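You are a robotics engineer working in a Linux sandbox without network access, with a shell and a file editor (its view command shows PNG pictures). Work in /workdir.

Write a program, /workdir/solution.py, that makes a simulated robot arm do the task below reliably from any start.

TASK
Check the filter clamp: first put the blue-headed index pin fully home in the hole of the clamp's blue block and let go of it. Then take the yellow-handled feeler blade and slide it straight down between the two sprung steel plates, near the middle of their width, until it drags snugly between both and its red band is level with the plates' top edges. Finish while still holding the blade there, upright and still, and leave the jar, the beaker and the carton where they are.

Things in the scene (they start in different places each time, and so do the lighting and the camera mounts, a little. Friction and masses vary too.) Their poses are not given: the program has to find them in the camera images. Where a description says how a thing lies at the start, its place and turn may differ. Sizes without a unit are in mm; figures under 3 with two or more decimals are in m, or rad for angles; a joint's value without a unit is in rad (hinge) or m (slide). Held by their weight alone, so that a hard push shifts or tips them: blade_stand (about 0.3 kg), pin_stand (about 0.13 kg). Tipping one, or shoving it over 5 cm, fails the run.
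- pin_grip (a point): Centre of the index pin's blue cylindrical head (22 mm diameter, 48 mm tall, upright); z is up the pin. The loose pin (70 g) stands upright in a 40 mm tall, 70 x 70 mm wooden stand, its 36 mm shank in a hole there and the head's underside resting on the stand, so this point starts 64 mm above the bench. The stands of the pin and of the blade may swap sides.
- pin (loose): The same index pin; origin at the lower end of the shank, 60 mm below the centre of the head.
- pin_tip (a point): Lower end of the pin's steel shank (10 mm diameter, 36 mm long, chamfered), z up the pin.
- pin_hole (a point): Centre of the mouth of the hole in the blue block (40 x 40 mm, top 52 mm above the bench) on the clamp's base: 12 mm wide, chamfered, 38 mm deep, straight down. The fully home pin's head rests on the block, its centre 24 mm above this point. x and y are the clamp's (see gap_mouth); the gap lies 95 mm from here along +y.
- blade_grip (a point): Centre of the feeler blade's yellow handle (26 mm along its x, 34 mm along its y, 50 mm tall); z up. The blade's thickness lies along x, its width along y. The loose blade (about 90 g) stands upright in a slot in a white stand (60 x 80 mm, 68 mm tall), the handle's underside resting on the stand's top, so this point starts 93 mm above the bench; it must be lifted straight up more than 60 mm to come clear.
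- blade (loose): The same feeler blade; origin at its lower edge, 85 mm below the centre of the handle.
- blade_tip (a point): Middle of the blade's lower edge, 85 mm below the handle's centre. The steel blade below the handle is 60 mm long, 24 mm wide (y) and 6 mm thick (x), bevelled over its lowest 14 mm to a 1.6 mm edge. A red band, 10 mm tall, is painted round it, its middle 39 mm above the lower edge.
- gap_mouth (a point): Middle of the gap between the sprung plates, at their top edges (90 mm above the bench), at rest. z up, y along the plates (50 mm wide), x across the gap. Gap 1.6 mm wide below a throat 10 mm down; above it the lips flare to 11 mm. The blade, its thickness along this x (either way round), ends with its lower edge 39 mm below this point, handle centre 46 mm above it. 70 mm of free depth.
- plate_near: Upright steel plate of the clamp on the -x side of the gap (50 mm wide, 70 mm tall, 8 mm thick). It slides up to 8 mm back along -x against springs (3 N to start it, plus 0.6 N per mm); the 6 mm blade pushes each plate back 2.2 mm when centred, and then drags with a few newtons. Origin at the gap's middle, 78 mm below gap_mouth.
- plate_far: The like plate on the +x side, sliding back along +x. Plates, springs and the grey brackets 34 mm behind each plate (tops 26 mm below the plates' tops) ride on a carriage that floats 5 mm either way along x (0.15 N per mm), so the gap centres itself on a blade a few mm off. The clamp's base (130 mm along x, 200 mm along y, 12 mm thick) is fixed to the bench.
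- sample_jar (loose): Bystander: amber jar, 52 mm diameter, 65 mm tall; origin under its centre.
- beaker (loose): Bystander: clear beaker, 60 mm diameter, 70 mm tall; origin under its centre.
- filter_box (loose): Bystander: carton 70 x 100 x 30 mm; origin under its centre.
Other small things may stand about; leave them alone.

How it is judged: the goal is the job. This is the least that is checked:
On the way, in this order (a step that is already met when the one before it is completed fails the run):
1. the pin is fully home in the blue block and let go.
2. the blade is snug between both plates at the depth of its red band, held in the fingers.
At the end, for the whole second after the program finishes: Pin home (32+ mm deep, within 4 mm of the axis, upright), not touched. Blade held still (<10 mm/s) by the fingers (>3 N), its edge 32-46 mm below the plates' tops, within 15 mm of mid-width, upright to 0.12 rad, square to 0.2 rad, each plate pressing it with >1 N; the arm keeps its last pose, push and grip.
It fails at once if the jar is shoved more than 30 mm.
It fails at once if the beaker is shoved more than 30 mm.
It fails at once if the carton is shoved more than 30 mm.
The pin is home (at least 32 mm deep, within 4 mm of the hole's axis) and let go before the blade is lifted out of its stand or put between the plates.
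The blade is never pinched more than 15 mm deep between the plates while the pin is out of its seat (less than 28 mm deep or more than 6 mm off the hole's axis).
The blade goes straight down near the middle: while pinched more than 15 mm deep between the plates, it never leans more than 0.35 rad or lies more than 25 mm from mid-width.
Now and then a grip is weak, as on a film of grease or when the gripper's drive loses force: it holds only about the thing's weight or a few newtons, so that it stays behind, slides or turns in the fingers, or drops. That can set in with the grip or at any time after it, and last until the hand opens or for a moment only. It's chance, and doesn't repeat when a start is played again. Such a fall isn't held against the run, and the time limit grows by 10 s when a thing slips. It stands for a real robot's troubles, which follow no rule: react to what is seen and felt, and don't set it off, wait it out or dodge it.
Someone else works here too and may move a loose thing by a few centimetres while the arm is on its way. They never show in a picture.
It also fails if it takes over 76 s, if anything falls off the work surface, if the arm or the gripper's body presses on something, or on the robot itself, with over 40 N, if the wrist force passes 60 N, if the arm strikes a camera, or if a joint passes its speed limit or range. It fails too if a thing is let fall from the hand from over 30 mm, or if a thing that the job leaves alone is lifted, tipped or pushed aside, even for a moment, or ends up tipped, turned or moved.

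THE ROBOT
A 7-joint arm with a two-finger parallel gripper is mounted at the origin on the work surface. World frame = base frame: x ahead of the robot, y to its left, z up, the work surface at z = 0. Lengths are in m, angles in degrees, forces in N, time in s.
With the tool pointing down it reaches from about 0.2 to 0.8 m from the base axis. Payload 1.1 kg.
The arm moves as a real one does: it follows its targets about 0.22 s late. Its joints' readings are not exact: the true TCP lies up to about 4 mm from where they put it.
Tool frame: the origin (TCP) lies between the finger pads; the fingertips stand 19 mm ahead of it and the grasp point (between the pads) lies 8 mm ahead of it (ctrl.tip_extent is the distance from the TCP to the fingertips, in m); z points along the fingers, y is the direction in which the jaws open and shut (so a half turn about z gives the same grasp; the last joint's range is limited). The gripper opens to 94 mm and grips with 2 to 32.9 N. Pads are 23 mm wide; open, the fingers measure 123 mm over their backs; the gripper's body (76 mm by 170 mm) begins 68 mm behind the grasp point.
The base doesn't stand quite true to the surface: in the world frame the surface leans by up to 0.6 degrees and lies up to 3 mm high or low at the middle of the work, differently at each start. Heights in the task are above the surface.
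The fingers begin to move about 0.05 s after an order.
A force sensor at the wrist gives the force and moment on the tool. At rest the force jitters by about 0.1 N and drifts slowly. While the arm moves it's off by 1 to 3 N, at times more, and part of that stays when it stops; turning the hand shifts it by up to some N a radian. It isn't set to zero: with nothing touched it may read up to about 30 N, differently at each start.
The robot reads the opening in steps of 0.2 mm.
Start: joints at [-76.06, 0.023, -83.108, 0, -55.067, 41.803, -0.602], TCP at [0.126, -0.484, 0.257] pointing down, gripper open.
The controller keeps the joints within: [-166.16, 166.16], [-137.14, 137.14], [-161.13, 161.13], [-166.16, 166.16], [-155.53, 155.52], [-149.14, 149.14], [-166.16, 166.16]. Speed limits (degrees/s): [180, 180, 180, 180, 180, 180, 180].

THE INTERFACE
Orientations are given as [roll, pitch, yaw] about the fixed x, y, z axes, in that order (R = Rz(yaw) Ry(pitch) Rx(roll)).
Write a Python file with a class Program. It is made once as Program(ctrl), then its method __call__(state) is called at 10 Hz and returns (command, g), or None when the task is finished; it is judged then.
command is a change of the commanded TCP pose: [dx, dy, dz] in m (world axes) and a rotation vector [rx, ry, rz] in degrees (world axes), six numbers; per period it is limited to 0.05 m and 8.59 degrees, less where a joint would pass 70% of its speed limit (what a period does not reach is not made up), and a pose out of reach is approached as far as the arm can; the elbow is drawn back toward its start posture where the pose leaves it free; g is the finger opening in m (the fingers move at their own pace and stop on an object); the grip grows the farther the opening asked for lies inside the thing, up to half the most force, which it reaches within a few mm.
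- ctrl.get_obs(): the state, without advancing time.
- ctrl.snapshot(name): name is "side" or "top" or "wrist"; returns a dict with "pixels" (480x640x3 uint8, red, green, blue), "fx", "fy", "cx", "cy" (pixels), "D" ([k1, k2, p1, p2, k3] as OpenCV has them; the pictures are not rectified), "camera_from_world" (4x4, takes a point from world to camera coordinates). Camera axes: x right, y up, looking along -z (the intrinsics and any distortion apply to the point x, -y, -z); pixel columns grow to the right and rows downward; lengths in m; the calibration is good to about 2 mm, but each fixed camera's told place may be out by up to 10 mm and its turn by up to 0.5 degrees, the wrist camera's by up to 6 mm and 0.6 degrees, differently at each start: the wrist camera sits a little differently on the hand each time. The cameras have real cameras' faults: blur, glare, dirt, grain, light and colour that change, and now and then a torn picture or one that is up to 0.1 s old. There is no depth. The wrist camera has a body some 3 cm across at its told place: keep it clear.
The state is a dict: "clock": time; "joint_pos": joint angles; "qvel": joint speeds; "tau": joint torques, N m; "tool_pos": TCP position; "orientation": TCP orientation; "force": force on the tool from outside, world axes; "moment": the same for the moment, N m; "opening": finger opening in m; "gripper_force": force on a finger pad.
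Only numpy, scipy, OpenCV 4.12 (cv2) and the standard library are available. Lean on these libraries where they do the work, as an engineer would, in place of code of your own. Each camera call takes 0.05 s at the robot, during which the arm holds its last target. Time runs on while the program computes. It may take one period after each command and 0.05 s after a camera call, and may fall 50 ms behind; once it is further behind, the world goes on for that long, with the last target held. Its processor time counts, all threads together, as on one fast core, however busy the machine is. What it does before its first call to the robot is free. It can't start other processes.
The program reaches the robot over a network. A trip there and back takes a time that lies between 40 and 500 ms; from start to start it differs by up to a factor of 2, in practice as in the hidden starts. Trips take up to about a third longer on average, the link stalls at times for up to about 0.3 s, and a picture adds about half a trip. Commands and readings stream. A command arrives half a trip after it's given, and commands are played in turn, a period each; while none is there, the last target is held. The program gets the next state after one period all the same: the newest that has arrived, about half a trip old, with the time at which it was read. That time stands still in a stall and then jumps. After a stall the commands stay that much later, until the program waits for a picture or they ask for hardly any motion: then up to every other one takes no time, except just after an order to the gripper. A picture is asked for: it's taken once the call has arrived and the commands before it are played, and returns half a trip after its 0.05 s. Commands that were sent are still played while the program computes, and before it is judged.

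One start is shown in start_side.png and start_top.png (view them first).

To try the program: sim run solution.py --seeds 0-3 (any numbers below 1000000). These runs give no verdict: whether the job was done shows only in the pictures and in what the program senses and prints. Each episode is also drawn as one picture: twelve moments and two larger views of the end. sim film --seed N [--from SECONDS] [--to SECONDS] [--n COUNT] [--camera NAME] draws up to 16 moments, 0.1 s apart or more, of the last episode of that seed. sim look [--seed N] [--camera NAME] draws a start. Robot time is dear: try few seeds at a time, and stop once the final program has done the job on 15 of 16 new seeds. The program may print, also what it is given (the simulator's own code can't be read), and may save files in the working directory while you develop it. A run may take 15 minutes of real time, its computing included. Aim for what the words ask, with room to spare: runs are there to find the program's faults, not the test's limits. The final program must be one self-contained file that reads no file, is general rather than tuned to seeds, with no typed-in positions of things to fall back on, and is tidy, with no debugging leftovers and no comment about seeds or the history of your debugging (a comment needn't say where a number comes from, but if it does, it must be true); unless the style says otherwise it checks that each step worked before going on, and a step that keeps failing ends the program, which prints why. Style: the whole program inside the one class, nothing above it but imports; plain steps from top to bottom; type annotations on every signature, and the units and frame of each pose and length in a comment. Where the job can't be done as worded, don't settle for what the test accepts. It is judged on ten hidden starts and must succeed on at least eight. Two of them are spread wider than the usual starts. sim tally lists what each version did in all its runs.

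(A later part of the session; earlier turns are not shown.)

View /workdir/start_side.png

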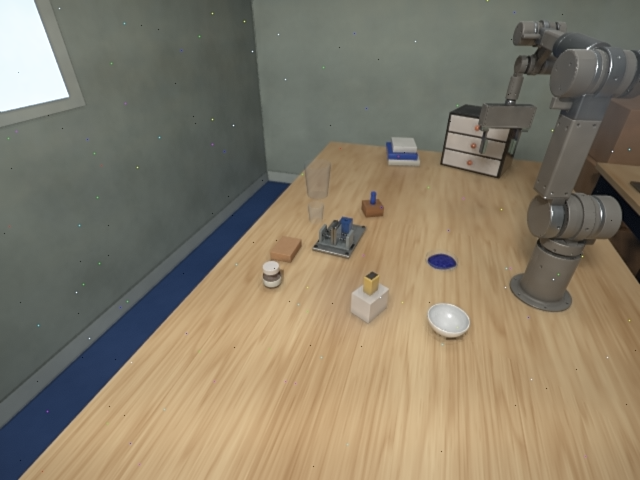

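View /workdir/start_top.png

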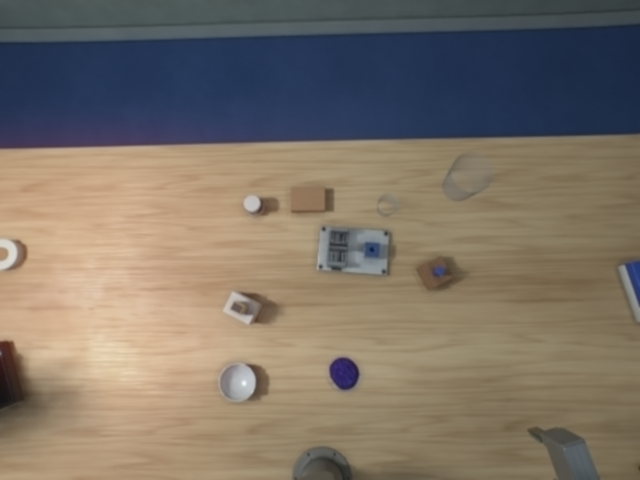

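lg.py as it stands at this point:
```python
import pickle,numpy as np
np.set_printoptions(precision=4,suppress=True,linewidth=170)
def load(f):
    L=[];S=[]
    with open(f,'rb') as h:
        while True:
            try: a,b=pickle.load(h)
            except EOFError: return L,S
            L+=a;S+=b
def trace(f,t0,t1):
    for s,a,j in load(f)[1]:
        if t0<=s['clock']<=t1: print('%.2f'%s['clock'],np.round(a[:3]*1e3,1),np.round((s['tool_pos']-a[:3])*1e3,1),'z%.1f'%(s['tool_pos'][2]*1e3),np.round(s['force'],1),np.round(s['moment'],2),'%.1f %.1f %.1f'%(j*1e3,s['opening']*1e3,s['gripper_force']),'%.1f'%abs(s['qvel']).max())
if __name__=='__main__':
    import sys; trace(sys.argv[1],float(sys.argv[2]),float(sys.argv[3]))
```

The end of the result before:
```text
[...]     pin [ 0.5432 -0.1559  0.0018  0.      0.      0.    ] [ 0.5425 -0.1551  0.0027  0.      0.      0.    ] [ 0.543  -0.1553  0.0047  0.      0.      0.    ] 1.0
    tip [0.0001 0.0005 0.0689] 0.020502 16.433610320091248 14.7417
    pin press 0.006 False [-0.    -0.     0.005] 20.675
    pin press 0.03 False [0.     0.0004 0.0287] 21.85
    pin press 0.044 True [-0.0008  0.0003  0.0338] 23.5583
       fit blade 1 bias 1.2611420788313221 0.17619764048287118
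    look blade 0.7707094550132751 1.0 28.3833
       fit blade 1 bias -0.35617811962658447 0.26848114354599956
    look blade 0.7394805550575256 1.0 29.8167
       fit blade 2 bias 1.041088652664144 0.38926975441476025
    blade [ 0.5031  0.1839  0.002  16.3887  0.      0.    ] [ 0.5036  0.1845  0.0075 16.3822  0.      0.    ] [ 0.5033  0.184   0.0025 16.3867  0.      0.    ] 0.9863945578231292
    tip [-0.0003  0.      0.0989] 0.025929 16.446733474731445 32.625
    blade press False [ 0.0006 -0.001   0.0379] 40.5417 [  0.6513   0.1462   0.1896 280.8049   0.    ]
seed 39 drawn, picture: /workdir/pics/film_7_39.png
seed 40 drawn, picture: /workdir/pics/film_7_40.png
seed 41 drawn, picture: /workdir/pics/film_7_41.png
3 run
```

```bash
cd /workdir; python3 lg.py d/r_178852.pkl 12 24; python3 lg.py d/r_178852.pkl 36 42;python3 lg.py d/r_178851.pkl 34 42; python3 - <<'E'
from lg import *; import cv2
rows=[]
for f in (178852,178851,178850):
    L,S=load(f'd/r_{f}.pkl'); print([(i,l[0]) for i,l in enumerate(L)])
    w=lambda i:L[i][1]['pixels'][100:340,160:480,::-1]
    rows.append(np.hstack([w(i) for i in (6,7,8,11,12,14)]))
cv2.imwrite('m.png',np.vstack(rows))
E
```

View /workdir/m.png

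View /workdir/pics/film_7_39.png

```text
12.07 [ 544.3 -182.6  110.4] [-20.   -5.2  23.7] z134.1 [-6.9  6.3 -2.2] [-0.01 -0.05 -0.17] 52.0 52.1 0.0 17.9
12.17 [ 544.3 -182.6  101.2] [-10.1  -3.8  30. ] z131.2 [-6.3  5.8 -1.8] [-0.01 -0.08 -0.17] 52.0 52.1 0.0 13.2
12.28 [ 544.3 -182.6   92.1] [-3.6 -2.1 35.9] z127.9 [-7.   5.5 -1.9] [-0.01 -0.07 -0.18] 52.0 52.1 0.0 5.8
12.39 [ 544.3 -182.6   82.9] [-1.8 -0.9 41.3] z124.2 [-7.2  5.9 -1.9] [ 0.   -0.04 -0.17] 52.0 52.1 0.0 3.7
12.47 [ 544.3 -182.6   76.8] [ 0.8 -1.2 44.6] z121.4 [-7.3  5.8 -2.2] [-0.01 -0.05 -0.18] 52.0 52.1 0.0 5.6
12.57 [ 544.3 -182.6   73.7] [ 3.4 -1.7 42.8] z116.6 [-6.8  4.8 -1.8] [-0.01 -0.07 -0.17] 52.0 52.1 0.0 6.1
12.68 [ 544.3 -182.6   73.7] [ 2.1 -1.2 31.2] z104.9 [-6.9  6.5 -1.6] [-0.01 -0.04 -0.18] 52.0 52.1 0.0 7.1
12.79 [ 544.3 -182.6   73.7] [ 0.9 -0.7 19.9] z93.7 [-6.7  6.4 -2.3] [-0.01 -0.04 -0.18] 52.0 52.1 0.0 5.9
12.87 [ 544.3 -182.6   73.7] [ 0.4 -0.5 13.3] z87.1 [-6.3  5.6 -1.9] [-0.   -0.05 -0.17] 52.0 52.1 0.0 5.1
12.98 [ 544.3 -182.6   73.7] [ 0.  -0.4  6.1] z79.8 [-6.7  5.3 -2.4] [-0.   -0.04 -0.17] 52.0 52.1 0.0 3.1
13.09 [ 544.3 -182.6   73.7] [-0.  -0.4  2.8] z76.6 [-6.9  5.8 -1.8] [-0.   -0.05 -0.17] 52.0 52.1 0.0 1.6
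13.18 [ 544.3 -182.6   73.7] [ 0.1 -0.4  1.9] z75.7 [-7.1  5.7 -1.9] [-0.01 -0.05 -0.17] 12.0 52.1 0.0 0.8
13.28 [ 544.3 -182.6   73.7] [ 0.2 -0.5  1.5] z75.2 [-6.7  5.6 -2.1] [-0.01 -0.05 -0.17] 12.0 52.1 0.0 0.5
13.39 [ 544.3 -182.6   73.7] [ 0.2 -0.5  1.3] z75.0 [-6.6  5.8 -2.1] [-0.01 -0.05 -0.17] 12.0 52.1 0.0 0.2
13.49 [ 544.3 -182.6   73.7] [ 0.2 -0.5  1.1] z74.8 [-6.8  5.7 -2. ] [-0.   -0.05 -0.17] 12.0 45.0 0.0 0.2
13.53 [ 544.3 -182.6   73.7] [ 0.2 -0.5  1.1] z74.8 [-6.6  5.7 -2.1] [-0.01 -0.05 -0.17] 12.0 39.4 0.0 0.1
13.53 [ 544.3 -182.6   73.7] [ 0.2 -0.5  1.1] z74.8 [-6.6  5.7 -2.1] [-0.01 -0.05 -0.17] 12.0 39.4 0.0 0.1
13.78 [ 544.3 -182.6   73.7] [ 0.2 -0.5  1. ] z74.7 [-6.8  5.6 -1.5] [-0.02 -0.04 -0.17] 12.0 20.5 16.4 0.1
13.88 [ 544.3 -182.6   73.7] [ 0.2 -0.5  1. ] z74.7 [-6.9  5.8 -1.2] [-0.02 -0.04 -0.17] 12.0 20.5 16.4 0.0
13.99 [ 544.3 -182.6   78.3] [ 0.3 -0.5 -3.7] z74.7 [-7.4  5.9 -0.6] [ 0.02  0.05 -0.17] 12.0 20.5 16.4 0.1
14.09 [ 544.3 -182.6   87.6] [  0.3  -0.5 -12.9] z74.7 [-7.3  5.9 -0.6] [ 0.03  0.06 -0.17] 12.0 20.5 16.4 0.1
14.19 [ 544.3 -182.6  101.5] [  0.3  -0.5 -26.8] z74.7 [-7.4  5.9 -0.5] [ 0.03  0.06 -0.17] 12.0 20.5 16.4 0.1
14.28 [ 544.3 -182.6  115.3] [  0.4  -0.5 -40.7] z74.7 [-7.2  5.6 -0.8] [ 0.02  0.04 -0.17] 12.0 20.5 16.4 1.1
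14.38 [ 544.3 -182.6  129.2] [  0.4  -0.5 -54.5] z74.7 [-7.3  5.8 -0.7] [ 0.02  0.04 -0.17] 12.0 20.5 16.4 0.1
14.49 [ 544.3 -182.6  143.1] [  0.1  -0.4 -68.4] z74.7 [-5.8  5.3  0.4] [-0.06 -0.21 -0.17] 12.0 20.5 16.4 2.9
14.58 [ 544.3 -182.6  157. ] [ -3.7   0.9 -80.9] z76.1 [-6.8  5.2 -4. ] [-0.02 -0.06 -0.17] 12.0 20.5 16.4 7.9
14.67 [ 544.3 -182.6  170.8] [ -4.2   1.1 -86.4] z84.4 [-7.8  5.9 -3.8] [ 0.   -0.05 -0.17] 12.0 20.5 16.4 8.3
14.78 [ 544.3 -182.6  180.1] [ -1.7   0.2 -77.1] z103.0 [-7.2  5.1 -3.4] [ 0.02  0.01 -0.17] 12.0 20.5 16.4 10.1
14.88 [ 544.3 -182.6  184.7] [ -0.1  -0.3 -65.8] z118.9 [-6.6  5.5 -2.8] [-0.01 -0.06 -0.17] 12.0 20.5 16.4 10.1
14.97 [ 544.3 -182.6  184.7] [  0.3  -0.5 -52.2] z132.5 [-6.1  5.3 -2.8] [-0.   -0.06 -0.16] 12.0 20.5 16.4 10.4
15.08 [ 544.3 -182.6  184.7] [  0.3  -0.5 -36.9] z147.8 [-5.8  6.  -2.9] [-0.   -0.05 -0.17] 12.0 20.5 16.4 10.7
15.18 [ 544.3 -182.6  184.7] [  0.4  -0.5 -24.5] z160.3 [-5.8  5.6 -3.3] [ 0.   -0.06 -0.17] 12.0 20.5 16.4 10.2
15.29 [ 544.3 -182.6  184.7] [  0.6  -0.6 -11.4] z173.4 [-7.2  5.8 -2.5] [-0.01 -0.05 -0.17] 12.0 20.5 16.4 7.6
15.38 [ 544.3 -182.6  184.7] [ 0.6 -0.6 -5.2] z179.5 [-7.   5.9 -2.5] [-0.   -0.06 -0.17] 12.0 20.5 16.4 4.6
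15.47 [ 544.3 -182.6  184.7] [ 0.4 -0.5 -1.7] z183.0 [-6.8  5.6 -2.6] [-0.01 -0.05 -0.17] 12.0 20.5 16.4 2.1
15.56 [ 539.3 -171.9  184.7] [  5.1 -11.   -0.7] z184.1 [-6.9  5.9 -2.7] [ 0.   -0.05 -0.17] 12.0 20.5 16.4 1.0
16.10 [ 529.2 -150.7  184.7] [ 15.1 -32.3   0.7] z185.5 [-6.9  5.7 -2.7] [-0.   -0.06 -0.18] 12.0 20.5 16.4 0.1
16.20 [ 514.2 -118.7  184.7] [ 30.1 -64.2   0.8] z185.5 [-6.9  5.8 -2.8] [-0.   -0.06 -0.17] 12.0 20.5 16.4 0.1
16.29 [499.1 -86.8 184.7] [ 45.2 -95.7   1.6] z186.3 [-7.3  5.4 -2.9] [-0.03 -0.05 -0.18] 12.0 20.5 16.4 2.9
16.39 [484.1 -54.9 184.7] [  59.5 -122.4    4.7] z189.4 [-6.1  5.2 -1.8] [-0.07 -0.11 -0.17] 12.0 20.5 16.4 12.1
16.48 [469.  -22.9 184.7] [  68.5 -141.5    4.4] z189.1 [-6.   4.5 -2.5] [-0.08 -0.07 -0.17] 12.0 20.5 16.4 23.5
16.60 [459.   -1.6 184.7] [  65.9 -135.7    4.2] z188.9 [-6.4  6.1 -3.4] [-0.03 -0.06 -0.17] 12.0 20.5 16.4 30.2
16.68 [454.    9.  184.7] [  60.2 -122.6    4.7] z189.5 [-5.6  4.3 -3.8] [-0.03 -0.07 -0.17] 12.0 20.5 16.4 31.7
16.80 [454.    9.  176.2] [ 44.2 -87.6  13.8] z190.0 [-6.4  6.4 -2.6] [-0.01 -0.05 -0.17] 12.0 20.5 16.4 31.3
16.90 [454.    9.  159.3] [ 30.7 -59.   30.9] z190.2 [-7.4  7.3 -2.3] [ 0.03 -0.02 -0.17] 12.0 20.5 16.4 28.3
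16.98 [454.    9.  142.3] [ 21.2 -39.   47.8] z190.1 [-6.8  7.2 -2.1] [ 0.04 -0.03 -0.16] 12.0 20.5 16.4 25.7
17.08 [454.    9.  133.8] [ 11.8 -19.9  56.1] z189.9 [-7.7  7.8 -3.2] [ 0.05 -0.01 -0.17] 12.0 20.5 16.4 18.9
17.19 [454.    9.  133.8] [ 6.3 -7.8 52.6] z186.5 [-6.9  6.1 -2.3] [ 0.04 -0.05 -0.17] 12.0 20.5 16.4 11.4
17.27 [454.    9.  133.8] [ 2.7 -3.6 44.4] z178.2 [-6.5  5.3 -3.7] [ 0.02 -0.03 -0.17] 12.0 20.5 16.4 13.8
17.40 [454.    9.  133.8] [ 0.7 -1.6 28.9] z162.7 [-6.8  6.5 -3.3] [-0.01 -0.06 -0.17] 12.0 20.5 16.4 13.5
17.50 [454.    9.  133.8] [ 0.1 -1.2 15.6] z149.4 [-7.3  6.  -3.2] [-0.01 -0.05 -0.16] 12.0 20.5 16.4 9.6
17.59 [454.    9.  133.8] [-0.6 -1.   7.4] z141.2 [-6.9  6.  -3.4] [-0.   -0.04 -0.17] 12.0 20.5 16.4 4.5
17.70 [454.    9.  133.8] [-0.3 -0.9  3.4] z137.3 [-6.8  5.8 -2.9] [-0.01 -0.05 -0.17] 12.0 20.5 16.4 1.6
17.76 [454.    9.  133.8] [-0.  -0.8  2.6] z136.4 [-6.5  5.6 -2.7] [ 0.   -0.05 -0.17] 12.0 20.5 16.4 1.0
17.76 [454.    9.  133.8] [-0.  -0.8  2.6] z136.4 [-6.5  5.6 -2.7] [ 0.   -0.05 -0.17] 12.0 20.5 16.4 1.0
17.76 [454.    9.  133.8] [-0.  -0.8  2.6] z136.4 [-6.5  5.6 -2.7] [ 0.   -0.05 -0.17] 12.0 20.5 16.4 1.0
18.10 [454.    9.1 131.8] [ 0.2 -0.7  3.1] z134.9 [-6.8  5.7 -2.7] [-0.01 -0.05 -0.17] 12.0 20.5 16.4 0.2
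18.50 [453.9   9.2 129.8] [ 0.3 -0.8  4.8] z134.7 [-6.9  5.7 -2.6] [ 0.   -0.05 -0.17] 12.0 20.5 16.4 0.1
18.61 [453.9   9.2 127.8] [ 0.3 -0.9  6.8] z134.6 [-6.9  5.6 -2.6] [-0.01 -0.05 -0.17] 12.0 20.5 16.4 0.1
18.70 [453.9   9.3 125.8] [ 0.3 -0.9  8.7] z134.6 [-6.8  5.7 -2.4] [-0.   -0.05 -0.17] 12.0 20.5 16.4 0.4
18.79 [453.9   9.4 123.8] [ 0.2 -1.  10.2] z134.1 [-6.9  5.7 -2.6] [-0.01 -0.05 -0.17] 12.0 20.5 16.4 1.0
18.89 [453.9   9.5 121.8] [ 0.1 -1.1 10.5] z132.3 [-6.7  5.9 -2.3] [-0.01 -0.06 -0.16] 12.0 20.5 16.4 1.5
19.01 [453.9   9.5 119.8] [-0.  -1.2 10.2] z130.0 [-7.   5.7 -2.6] [-0.01 -0.05 -0.17] 12.0 20.5 16.4 1.5
19.11 [453.9   9.6 117.8] [-0.1 -1.2 10.2] z128.1 [-6.5  5.6 -2.6] [-0.   -0.06 -0.17] 12.0 20.5 16.4 1.7
19.19 [453.9   9.7 115.8] [-0.  -1.3 10.6] z126.5 [-6.6  5.9 -2.9] [-0.01 -0.04 -0.17] 12.0 20.5 16.4 1.6
19.31 [453.9   9.7 113.8] [-0.  -0.8 10.4] z124.2 [-7.1  5.5 -2.5] [-0.   -0.05 -0.17] 12.0 20.5 16.4 1.6
19.41 [453.9   9.7 112.8] [-0.  -0.6  9.4] z122.2 [-6.7  5.8 -2.4] [-0.   -0.05 -0.18] 12.0 20.5 16.4 1.7
19.47 [453.9   9.7 112.8] [-0.  -0.5  8.2] z121.1 [-7.   5.7 -2.6] [-0.   -0.05 -0.17] 12.0 20.5 16.4 1.5
19.57 [453.9   9.7 112.8] [-0.1 -0.5  6.2] z119.1 [-7.2  5.2 -2. ] [-0.15  0.03 -0.17] 12.0 20.5 16.4 1.5
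19.70 [453.9   9.7 112.8] [-0.3 -0.5  3.6] z116.4 [-7.   4.5 -2.3] [-0.22  0.05 -0.17] 12.0 20.5 16.4 1.3
19.79 [453.9   9.7 112.8] [-0.3 -0.5  2.1] z115.0 [-7.5  4.5 -2.3] [-0.23  0.06 -0.17] 12.0 20.5 16.4 0.8
19.89 [453.9   9.7 112.8] [-0.2 -0.5  1.3] z114.2 [-7.2  4.6 -2.6] [-0.25  0.07 -0.18] 12.0 20.5 16.4 0.5
19.99 [453.9   9.7 112.8] [-0.2 -0.6  1. ] z113.9 [-7.4  4.7 -2.1] [-0.26  0.1  -0.17] 12.0 20.5 16.4 0.3
20.11 [453.9   9.7 108.8] [-0.1 -0.6  4.9] z113.7 [-7.6  4.6 -2.3] [-0.27  0.12 -0.18] 12.0 20.5 16.4 0.1
20.20 [453.9   9.7 104.8] [-0.1 -0.6  8.9] z113.7 [-7.6  4.6 -2.2] [-0.28  0.13 -0.17] 12.0 20.5 16.4 0.1
20.30 [453.9   9.7 100.8] [-0.1 -0.6 12.8] z113.7 [-7.7  4.6 -2.1] [-0.28  0.15 -0.17] 12.0 20.5 16.4 0.0
20.41 [453.9   9.7  96.8] [-0.  -0.6 16.7] z113.5 [-8.1  4.6 -2.1] [-0.3   0.17 -0.17] 12.0 20.5 16.4 0.7
20.51 [453.9   9.7  92.8] [ 0.1 -0.6 19. ] z111.8 [-7.3  4.4 -2.3] [-0.34  0.2  -0.17] 12.0 20.5 16.4 2.1
20.60 [453.9   9.7  88.8] [ 0.  -0.6 20. ] z108.8 [-7.6  4.4 -2.5] [-0.32  0.19 -0.17] 12.0 20.5 16.4 2.6
20.71 [453.9   9.7  88.8] [ 0.  -0.6 15.9] z104.8 [-8.   4.6 -1.8] [-0.3   0.16 -0.17] 12.0 20.5 16.4 2.9
20.81 [453.9   9.7  88.8] [ 0.  -0.6 12.1] z100.9 [-7.9  4.3 -2.5] [-0.29  0.17 -0.17] 12.0 20.5 16.4 3.0
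20.91 [453.9   9.7  88.8] [ 0.  -0.6  8.2] z97.0 [-7.4  4.4 -2.4] [-0.28  0.16 -0.18] 12.0 20.5 16.4 2.9
21.00 [453.9   9.7  88.8] [ 0.  -0.5  4.7] z93.6 [-7.7  4.8 -2.5] [-0.25  0.13 -0.17] 12.0 20.5 16.4 2.3
21.08 [453.9   9.7  88.8] [-0.  -0.5  2.6] z91.4 [-7.7  4.9 -2.2] [-0.21  0.11 -0.17] 12.0 20.5 16.4 1.3
21.20 [453.9   9.7  88.8] [ 0.  -0.5  1.4] z90.3 [-7.7  4.8 -2.1] [-0.24  0.13 -0.18] 12.0 20.5 16.4 0.4
21.28 [453.9   9.7  87.8] [ 0.  -0.5  2.2] z90.0 [-7.9  4.6 -2.3] [-0.26  0.14 -0.17] 12.0 20.5 16.4 0.2
21.41 [453.9   9.7  86.8] [ 0.  -0.5  3. ] z89.9 [-7.9  3.7 -2.2] [-0.43  0.17 -0.17] 12.0 20.5 16.4 0.4
21.51 [453.9   9.7  85.8] [-0.  -0.4  3.9] z89.8 [-8.   3.5 -2. ] [-0.44  0.16 -0.18] 12.0 20.5 16.4 0.1
21.61 [453.9   9.7  84.8] [-0.1 -0.4  4.9] z89.7 [-7.9  3.5 -1.9] [-0.47  0.15 -0.17] 12.0 20.5 16.4 0.4
21.71 [453.9   9.7  83.8] [ 0.  -0.4  5.4] z89.2 [-8.   3.2 -1.6] [-0.51  0.23 -0.17] 12.0 20.5 16.4 0.9
21.78 [453.9   9.7  82.8] [-0.  -0.4  5.8] z88.6 [-7.9  3.3 -1.8] [-0.49  0.22 -0.17] 12.0 20.5 16.4 0.6
21.91 [453.9   9.7  81.8] [-0.  -0.4  5.6] z87.5 [-8.   3.3 -1.8] [-0.48  0.22 -0.17] 12.0 20.5 16.4 0.6
22.00 [453.9   9.7  87.1] [ 0.  -0.4  0. ] z87.1 [-9.7  3.   4.7] [-0.53  0.51 -0.17] 12.0 20.5 16.4 0.1
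22.10 [453.9   9.7  87.1] [ 0.1 -0.4 -0. ] z87.1 [-11.    3.    8.8] [-0.54  0.76 -0.17] 12.0 20.5 16.4 0.3
22.11 [453.9   9.7  87.1] [ 0.1 -0.4 -0. ] z87.1 [-11.2   3.    9.4] [-0.55  0.78 -0.17] 12.0 20.5 16.4 0.1
22.30 [453.9   9.7  87.1] [ 0.1 -0.5 -0.1] z87.0 [-13.4   2.6  16.8] [-0.58  1.19 -0.17] 12.0 20.5 16.4 0.2
22.41 [453.9   9.7  87.1] [ 0.1 -0.4 -0.1] z87.0 [-13.4   2.6  16.8] [-0.58  1.2  -0.17] 12.0 20.5 16.4 0.1
22.50 [453.9   9.7  87.1] [ 0.1 -0.5 -0.1] z87.0 [-13.4   2.7  16.7] [-0.58  1.2  -0.17] 12.0 20.5 16.4 0.1
22.61 [453.9   9.7  87.1] [ 0.1 -0.5 -0.1] z87.0 [-13.4   2.7  16.7] [-0.58  1.2  -0.16] 45.0 20.5 16.4 0.1
22.71 [453.9   9.7  87.1] [ 0.1 -0.5 -0.1] z87.0 [-13.5   2.8  16.9] [-0.58  1.2  -0.16] 45.0 20.5 16.4 0.2
22.81 [453.9   9.7  87.1] [ 0.1 -0.4 -0.1] z87.0 [-12.7   2.6  16.2] [-0.57  1.08 -0.17] 45.0 20.5 16.4 0.1
22.91 [453.9   9.7  87.1] [ 0.3  0.  -0.5] z86.6 [-8.5  5.2 -2.7] [-0.04  0.08 -0.17] 45.0 23.9 0.0 2.5
23.00 [453.9   9.7  87.1] [ 0.6  0.6 -0.4] z86.7 [-6.8  5.3 -1.9] [-0.01 -0.06 -0.16] 45.0 38.8 0.0 0.5
23.11 [453.9   9.7  98.8] [  0.6   0.6 -12. ] z86.7 [-6.7  5.4 -1.7] [-0.01 -0.07 -0.17] 45.0 44.4 0.0 0.1
23.21 [453.9   9.7 122.1] [  0.6   0.6 -35.4] z86.7 [-6.8  5.5 -2.1] [-0.01 -0.05 -0.17] 45.0 44.8 0.0 0.3
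23.31 [453.9   9.7 145.4] [  0.6   0.6 -58.7] z86.7 [-6.6  5.5 -1.9] [-0.   -0.04 -0.17] 45.0 45.0 0.0 0.1
23.39 [453.9   9.7 157.1] [  0.6   0.6 -70.4] z86.7 [-6.4  5.7 -2. ] [-0.   -0.07 -0.17] 45.0 45.0 0.0 1.1
23.48 [446.1   0.5 160.5] [  7.    9.8 -73.7] z86.9 [-6.5  5.4 -1.9] [-0.01 -0.08 -0.17] 45.0 45.0 0.0 4.3
23.60 [430.3 -17.9 167.4] [ 19.5  28.1 -71.3] z96.1 [-8.4  5.8 -2.2] [-0.01 -0.03 -0.17] 45.0 45.0 0.0 11.6
23.68 [406.7 -45.4 177.6] [ 45.1  55.7 -65.2] z112.5 [-7.   5.7 -1.9] [-0.01 -0.05 -0.17] 45.0 45.0 0.0 17.1
23.77 [391.  -63.8 184.5] [ 63.3  74.1 -52.2] z132.3 [-7.7  5.4 -0.7] [-0.01 -0.06 -0.17] 45.0 45.0 0.0 15.4
23.91 [383.1 -73.  187.9] [ 69.7  81.9 -36.5] z151.4 [-6.6  5.9 -1.7] [ 0.06 -0.09 -0.17] 45.0 45.0 0.0 12.0
24.00 [383.1 -73.  187.9] [ 64.2  74.2 -26.8] z161.1 [-7.1  6.  -2.1] [ 0.05 -0.09 -0.17] 45.0 45.0 0.0 19.7
36.22 [464.6 102.8 208.6] [ 0.2 -0.7  4.8] z213.4 [-6.8  4.3 -2.9] [ 0.01 -0.01 -0.11] 16.0 25.9 16.4 0.1
36.32 [464.6 102.9 206.6] [ 0.2 -0.8  6.8] z213.4 [-6.8  4.3 -2.8] [ 0.01 -0.   -0.11] 16.0 25.9 16.5 0.1
36.42 [464.6 102.9 204.6] [ 0.2 -0.9  8.7] z213.3 [-6.8  4.2 -2.9] [ 0.01 -0.   -0.11] 16.0 25.9 16.5 0.6
36.49 [464.6 103.  202.6] [ 0.1 -1.  10.1] z212.7 [-6.7  4.2 -2.6] [ 0.01 -0.02 -0.11] 16.0 25.9 16.4 1.2
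36.62 [464.6 103.1 200.6] [-0.5 -1.2 10.2] z210.9 [-6.9  4.2 -3. ] [ 0.01 -0.   -0.12] 16.0 25.9 16.5 1.9
36.73 [464.8 103.2 198.6] [-1.1 -1.4 10.7] z209.3 [-7.   4.4 -3. ] [ 0.01  0.   -0.12] 16.0 25.9 16.4 1.6
36.81 [464.9 103.3 196.6] [-1.6 -1.6 11.6] z208.2 [-6.7  4.3 -2.5] [ 0.01 -0.01 -0.11] 16.0 25.9 16.4 1.7
36.92 [465.  103.4 194.6] [-1.  -1.5 12.1] z206.7 [-6.2  4.4 -2.9] [ 0.02 -0.01 -0.12] 16.0 25.9 16.4 1.9
37.02 [465.1 103.5 192.6] [-0.6 -1.5 12.7] z205.3 [-6.7  3.9 -3. ] [ 0.   -0.   -0.11] 16.0 25.9 16.4 1.8
37.11 [465.1 103.6 190.6] [-0.3 -1.5 13.4] z204.0 [-6.8  3.9 -2.4] [ 0.01 -0.   -0.11] 16.0 25.9 16.5 1.9
37.22 [465.  103.7 188.6] [ 0.1 -1.6 13.1] z201.7 [-6.9  4.4 -2.8] [ 0.01 -0.01 -0.12] 16.0 25.9 16.5 1.6
37.33 [465.  103.7 186.6] [ 0.2 -1.6 12. ] z198.6 [-6.5  4.4 -3.5] [ 0.02 -0.   -0.12] 16.0 25.9 16.4 2.0
37.42 [464.9 103.8 184.6] [ 0.2 -1.4 11.6] z196.2 [-6.8  4.2 -2.8] [ 0.01 -0.   -0.11] 16.0 25.9 16.4 2.0
37.52 [464.9 103.8 182.6] [ 0.3 -1.2 11.1] z193.7 [-6.9  4.2 -2.7] [ 0.01  0.   -0.12] 16.0 25.9 16.4 1.9
37.62 [464.8 103.8 180.6] [ 0.4 -1.2 11. ] z191.6 [-6.5  4.2 -2.6] [ 0.   -0.01 -0.12] 16.0 25.9 16.5 1.9
37.71 [464.7 103.8 178.6] [ 0.5 -1.2 11.3] z189.9 [-6.5  4.6 -3.1] [ 0.01 -0.01 -0.12] 16.0 25.9 16.5 1.9
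37.83 [464.7 103.8 176.6] [ 0.4 -1.2 10.9] z187.5 [-6.8  4.2 -2.7] [ 0.01 -0.01 -0.12] 16.0 25.9 16.5 1.9
37.92 [464.7 103.8 174.6] [ 0.4 -1.2 10.9] z185.5 [-7.   4.3 -3. ] [ 0.01 -0.01 -0.12] 16.0 25.9 16.5 1.9
38.01 [464.7 103.8 172.6] [ 0.4 -1.2 11.2] z183.9 [-6.7  4.3 -2.7] [ 0.02  0.05 -0.12] 16.0 25.9 16.4 1.9
38.12 [464.7 103.8 170.6] [ 0.4 -1.2 11.1] z181.7 [-6.8  4.2 -1. ] [-0.    0.04 -0.11] 16.0 25.9 16.4 1.6
38.21 [464.7 103.8 168.6] [ 0.7 -1.2 11.8] z180.4 [-6.9  4.5 -0.4] [ 0.    0.03 -0.11] 16.0 25.9 16.4 1.8
38.33 [464.7 103.8 166.6] [ 0.7 -1.2 11.5] z178.1 [-6.9  4.3 -0.2] [ 0.02  0.03 -0.11] 16.0 25.9 16.5 2.0
38.42 [464.7 103.8 164.6] [ 0.5 -1.2 11.3] z175.9 [-7.2  4.2 -0. ] [-0.    0.02 -0.11] 16.0 25.9 16.5 1.8
38.52 [464.7 103.8 162.6] [ 0.3 -0.6 11.1] z173.8 [-7.2  3.9  0.1] [ 0.    0.02 -0.12] 16.0 25.9 16.4 1.9
38.62 [464.7 103.8 160.6] [ 0.2 -0.2 11.1] z171.7 [-6.7  4.4  0.5] [ 0.01  0.02 -0.11] 16.0 25.9 16.5 2.0
38.73 [464.7 103.8 158.6] [ 0.1 -0.1 11. ] z169.7 [-6.9  4.2  0.2] [ 0.01  0.01 -0.12] 16.0 25.9 16.4 1.9
38.83 [464.7 103.8 156.6] [ 0.1 -0.1 11. ] z167.6 [-6.8  4.3  0.3] [ 0.02  0.01 -0.12] 16.0 25.9 16.5 1.7
38.92 [464.7 103.8 154.6] [ 0.1 -0.1 11.2] z165.8 [-6.9  4.5 -0.6] [ 0.01 -0.04 -0.12] 16.0 25.9 16.5 1.9
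39.02 [464.7 103.8 152.6] [-0.2 -0.2 10.6] z163.2 [-6.8  4.2 -0.7] [ 0.03 -0.   -0.14] 16.0 25.9 16.5 1.9
39.11 [464.7 103.8 150.6] [-0.2 -0.2 10.9] z161.5 [-6.8  4.  -0.7] [ 0.01 -0.01 -0.13] 16.0 25.9 16.4 1.7
39.22 [464.7 103.8 148.6] [-0.1 -0.2 10.9] z159.5 [-6.8  3.9 -0.9] [ 0.01 -0.02 -0.13] 16.0 25.9 16.5 1.5
39.30 [464.7 103.8 148.6] [-0.  -0.2  9.3] z157.9 [-7.3  3.9 -0.9] [ 0.   -0.02 -0.13] 16.0 25.9 16.5 1.6
39.42 [464.7 103.8 148.6] [ 0.  -0.1  6.9] z155.5 [-6.8  4.2 -1. ] [ 0.01 -0.04 -0.13] 16.0 25.9 16.5 1.8
39.48 [464.7 103.8 148.6] [ 0.  -0.1  5.7] z154.3 [-6.8  4.2 -0.8] [ 0.02 -0.04 -0.13] 16.0 25.9 16.5 1.7
39.62 [464.7 103.8 148.6] [ 0.  -0.1  3.1] z151.7 [-6.5  4.5 -1. ] [ 0.01 -0.05 -0.13] 16.0 25.9 16.5 1.4
39.73 [464.7 103.8 148.6] [-0.1 -0.2  1.7] z150.3 [-6.9  4.2 -0.9] [ 0.01 -0.06 -0.13] 16.0 25.9 16.5 0.7
39.80 [464.7 103.8 148.6] [-0.  -0.2  1.2] z149.9 [-6.9  4.1 -0.9] [-0.   -0.05 -0.13] 16.0 25.9 16.5 0.4
39.92 [464.7 103.8 148.6] [ 0.  -0.2  1. ] z149.6 [-7.   4.  -0.9] [-0.02 -0.05 -0.13] 16.0 25.9 16.5 0.2
34.00 [549.1  13.5 206.7] [ 0.1 -0.7  4.8] z211.4 [-1.2  0.3  0.5] [ 0.01 -0.04  0.03] 16.0 25.9 16.4 0.1
34.12 [549.1  13.6 204.7] [ 0.1 -0.8  6.7] z211.4 [-1.2  0.3  0.6] [ 0.02 -0.03  0.03] 16.0 25.9 16.4 0.2
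34.19 [549.1  13.7 202.7] [ 0.1 -0.9  8.5] z211.2 [-1.2  0.1  0.7] [ 0.02 -0.03  0.03] 16.0 25.9 16.4 0.7
34.31 [549.1  13.7 200.7] [-0.2 -0.8  9.4] z210.0 [-1.1  0.1  0.5] [ 0.02 -0.04  0.03] 16.0 25.9 16.4 1.5
34.42 [549.2  13.8 198.7] [-0.8 -0.6  9.7] z208.4 [-1.4  0.3  0.6] [ 0.02 -0.03  0.03] 16.0 25.9 16.4 1.9
34.52 [549.3  13.8 196.7] [-1.3 -0.7 10.1] z206.8 [-1.4  0.4  0.5] [ 0.02 -0.04  0.04] 16.0 25.9 16.4 2.0
34.56 [549.5  13.9 194.7] [-1.7 -0.7 11.5] z206.2 [-0.9  0.3  0.3] [ 0.02 -0.04  0.03] 16.0 25.9 16.4 1.9
34.56 [549.6  13.9 192.7] [-1.8 -0.7 13.5] z206.2 [-0.9  0.3  0.3] [ 0.02 -0.04  0.03] 16.0 25.9 16.4 1.9
34.82 [549.6  13.9 190.7] [-0.7 -0.8 12.3] z203.0 [-1.4 -0.2  0.7] [ 0.02 -0.03  0.03] 16.0 25.9 16.4 1.0
34.90 [549.6  14.  188.7] [-0.5 -0.8 13.8] z202.5 [-1.2  0.3  0.6] [ 0.02 -0.03  0.03] 16.0 25.9 16.4 0.7
35.00 [549.6  14.  186.7] [-0.1 -0.8 14.8] z201.5 [-1.2 -0.   1. ] [ 0.01 -0.03  0.03] 16.0 25.9 16.4 1.2
35.12 [549.6  14.1 184.7] [-0.1 -0.9 13.8] z198.5 [-1.4  0.6  0.4] [ 0.01 -0.03  0.03] 16.0 25.9 16.4 1.7
35.22 [549.5  14.1 182.7] [ 0.  -0.9 13.2] z195.9 [-1.2  0.4  0.4] [ 0.01 -0.03  0.03] 16.0 25.9 16.4 1.6
35.30 [549.4  14.1 180.7] [ 0.2 -0.9 13.3] z194.0 [-1.6  0.4  0.9] [ 0.02 -0.03  0.03] 16.0 25.9 16.4 1.7
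35.42 [549.4  14.2 178.7] [ 0.3 -1.  12.8] z191.5 [-1.6  0.1  0.2] [ 0.02 -0.03  0.03] 16.0 25.9 16.4 1.8
35.52 [549.3  14.2 176.7] [ 0.4 -1.  12.8] z189.5 [-1.2  0.5  0.6] [ 0.01 -0.04  0.03] 16.0 25.9 16.4 1.8
35.62 [549.2  14.2 174.7] [ 0.4 -1.  12.8] z187.4 [-0.9  0.4  0.7] [ 0.02 -0.03  0.03] 16.0 25.9 16.4 1.8
35.72 [549.2  14.2 172.7] [ 0.4 -1.  12.7] z185.4 [-1.2  0.2  0.5] [ 0.02 -0.03  0.03] 16.0 25.9 16.4 1.9
35.81 [549.2  14.2 170.7] [ 0.3 -1.  12.9] z183.6 [-1.   0.4  1. ] [ 0.02 -0.04  0.04] 16.0 25.9 16.4 1.9
35.92 [549.2  14.2 168.7] [ 0.3 -1.  12.7] z181.4 [-0.9  0.1  0.7] [ 0.02 -0.03  0.03] 16.0 25.9 16.4 1.8
36.02 [549.2  14.2 166.7] [ 0.3 -1.  12.8] z179.5 [-1.4 -0.2  2.3] [0.01 0.01 0.04] 16.0 25.9 16.4 1.5
36.12 [549.2  14.2 164.7] [ 0.6 -1.  13.4] z178.1 [-1.3  0.3  2.8] [ 0.01 -0.01  0.04] 16.0 25.9 16.4 1.8
36.19 [549.2  14.2 162.7] [ 0.6 -1.  13.9] z176.6 [-1.1 -0.1  2.4] [ 0.03 -0.02  0.04] 16.0 25.9 16.4 1.8
36.29 [549.2  14.2 160.7] [ 0.4 -1.  13.7] z174.4 [-1.2  0.3  3. ] [ 0.02 -0.02  0.04] 16.0 25.9 16.4 1.9
36.42 [549.2  14.2 158.7] [ 0.3 -1.  13. ] z171.7 [-1.   0.2  3.1] [ 0.02 -0.02  0.03] 16.0 25.9 16.4 1.8
36.52 [549.2  14.2 156.7] [ 0.3 -1.  12.9] z169.6 [-1.2  0.5  3. ] [ 0.02 -0.02  0.04] 16.0 25.9 16.4 1.9
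36.61 [549.2  14.2 154.7] [ 0.2 -1.1 13.1] z167.8 [-1.2 -0.1  3.6] [ 0.02 -0.03  0.04] 16.0 25.9 16.4 1.7
36.64 [549.2  14.2 152.7] [ 0.2 -1.1 14.4] z167.1 [-1.3 -0.2  3.7] [ 0.03 -0.02  0.04] 16.0 25.9 16.4 1.8
36.64 [549.2  14.2 150.7] [ 0.2 -1.1 16.4] z167.1 [-1.3 -0.2  3.7] [ 0.03 -0.02  0.04] 16.0 25.9 16.4 1.8
36.92 [549.2  14.2 148.7] [-0.2 -1.1 12.4] z161.1 [-1.1  0.1  1.6] [ 0.01 -0.03  0.05] 16.0 25.9 16.4 1.6
37.00 [549.2  14.2 146.7] [-0.1 -1.1 12.8] z159.5 [-1.2  0.4  2. ] [ 0.01 -0.03  0.05] 16.0 25.9 16.4 1.4
37.12 [549.2  14.2 146.7] [-0.  -0.9 11.2] z157.9 [-1.1 -0.2  2. ] [-0.08 -0.01  0.05] 16.0 25.9 16.4 1.1
37.22 [549.2  14.2 146.7] [ 0.  -0.4  9.8] z156.5 [-1.2  0.   1.8] [-0.04 -0.01  0.01] 16.0 25.9 16.4 1.4
37.31 [549.2  14.2 146.7] [ 0.1 -0.1  8.1] z154.8 [-1.2  0.1  1.8] [ 0.   -0.02 -0.01] 16.0 25.9 16.4 1.7
37.42 [549.2  14.2 146.7] [ 0.1 -0.1  6. ] z152.7 [-0.9  0.4  1.9] [ 0.03 -0.02 -0.01] 16.0 25.9 16.4 1.5
37.52 [549.2  14.2 146.7] [ 0.1 -0.1  4. ] z150.7 [-1.   0.5  2.2] [ 0.03 -0.02 -0.01] 16.0 25.9 16.4 1.5
37.62 [549.2  14.2 146.7] [ 0.  -0.1  2.3] z149.0 [-1.1  0.5  2. ] [ 0.04 -0.03 -0.02] 16.0 25.9 16.4 1.0
37.72 [549.2  14.2 146.7] [-0.  -0.1  1.3] z148.0 [-1.1  0.3  2. ] [ 0.02 -0.01 -0.01] 16.0 25.9 16.4 0.5
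[(0, 'top'), (1, 'wrist'), (2, 'wrist'), (3, 'wrist'), (4, 'wrist'), (5, 'wrist'), (6, 'wrist'), (7, 'wrist'), (8, 'wrist'), (9, 'wrist'), (10, 'wrist'), (11, 'wrist'), (12, 'wrist'), (13, 'side'), (14, 'wrist'), (15, 'side')]
[(0, 'top'), (1, 'wrist'), (2, 'wrist'), (3, 'wrist'), (4, 'wrist'), (5, 'wrist'), (6, 'wrist'), (7, 'wrist'), (8, 'wrist'), (9, 'wrist'), (10, 'wrist'), (11, 'wrist'), (12, 'wrist'), (13, 'side'), (14, 'wrist'), (15, 'side')]
[(0, 'top'), (1, 'wrist'), (2, 'wrist'), (3, 'wrist'), (4, 'wrist'), (5, 'wrist'), (6, 'wrist'), (7, 'wrist'), (8, 'wrist'), (9, 'wrist'), (10, 'wrist'), (11, 'wrist'), (12, 'wrist'), (13, 'side'), (14, 'wrist'), (15, 'side')]
```

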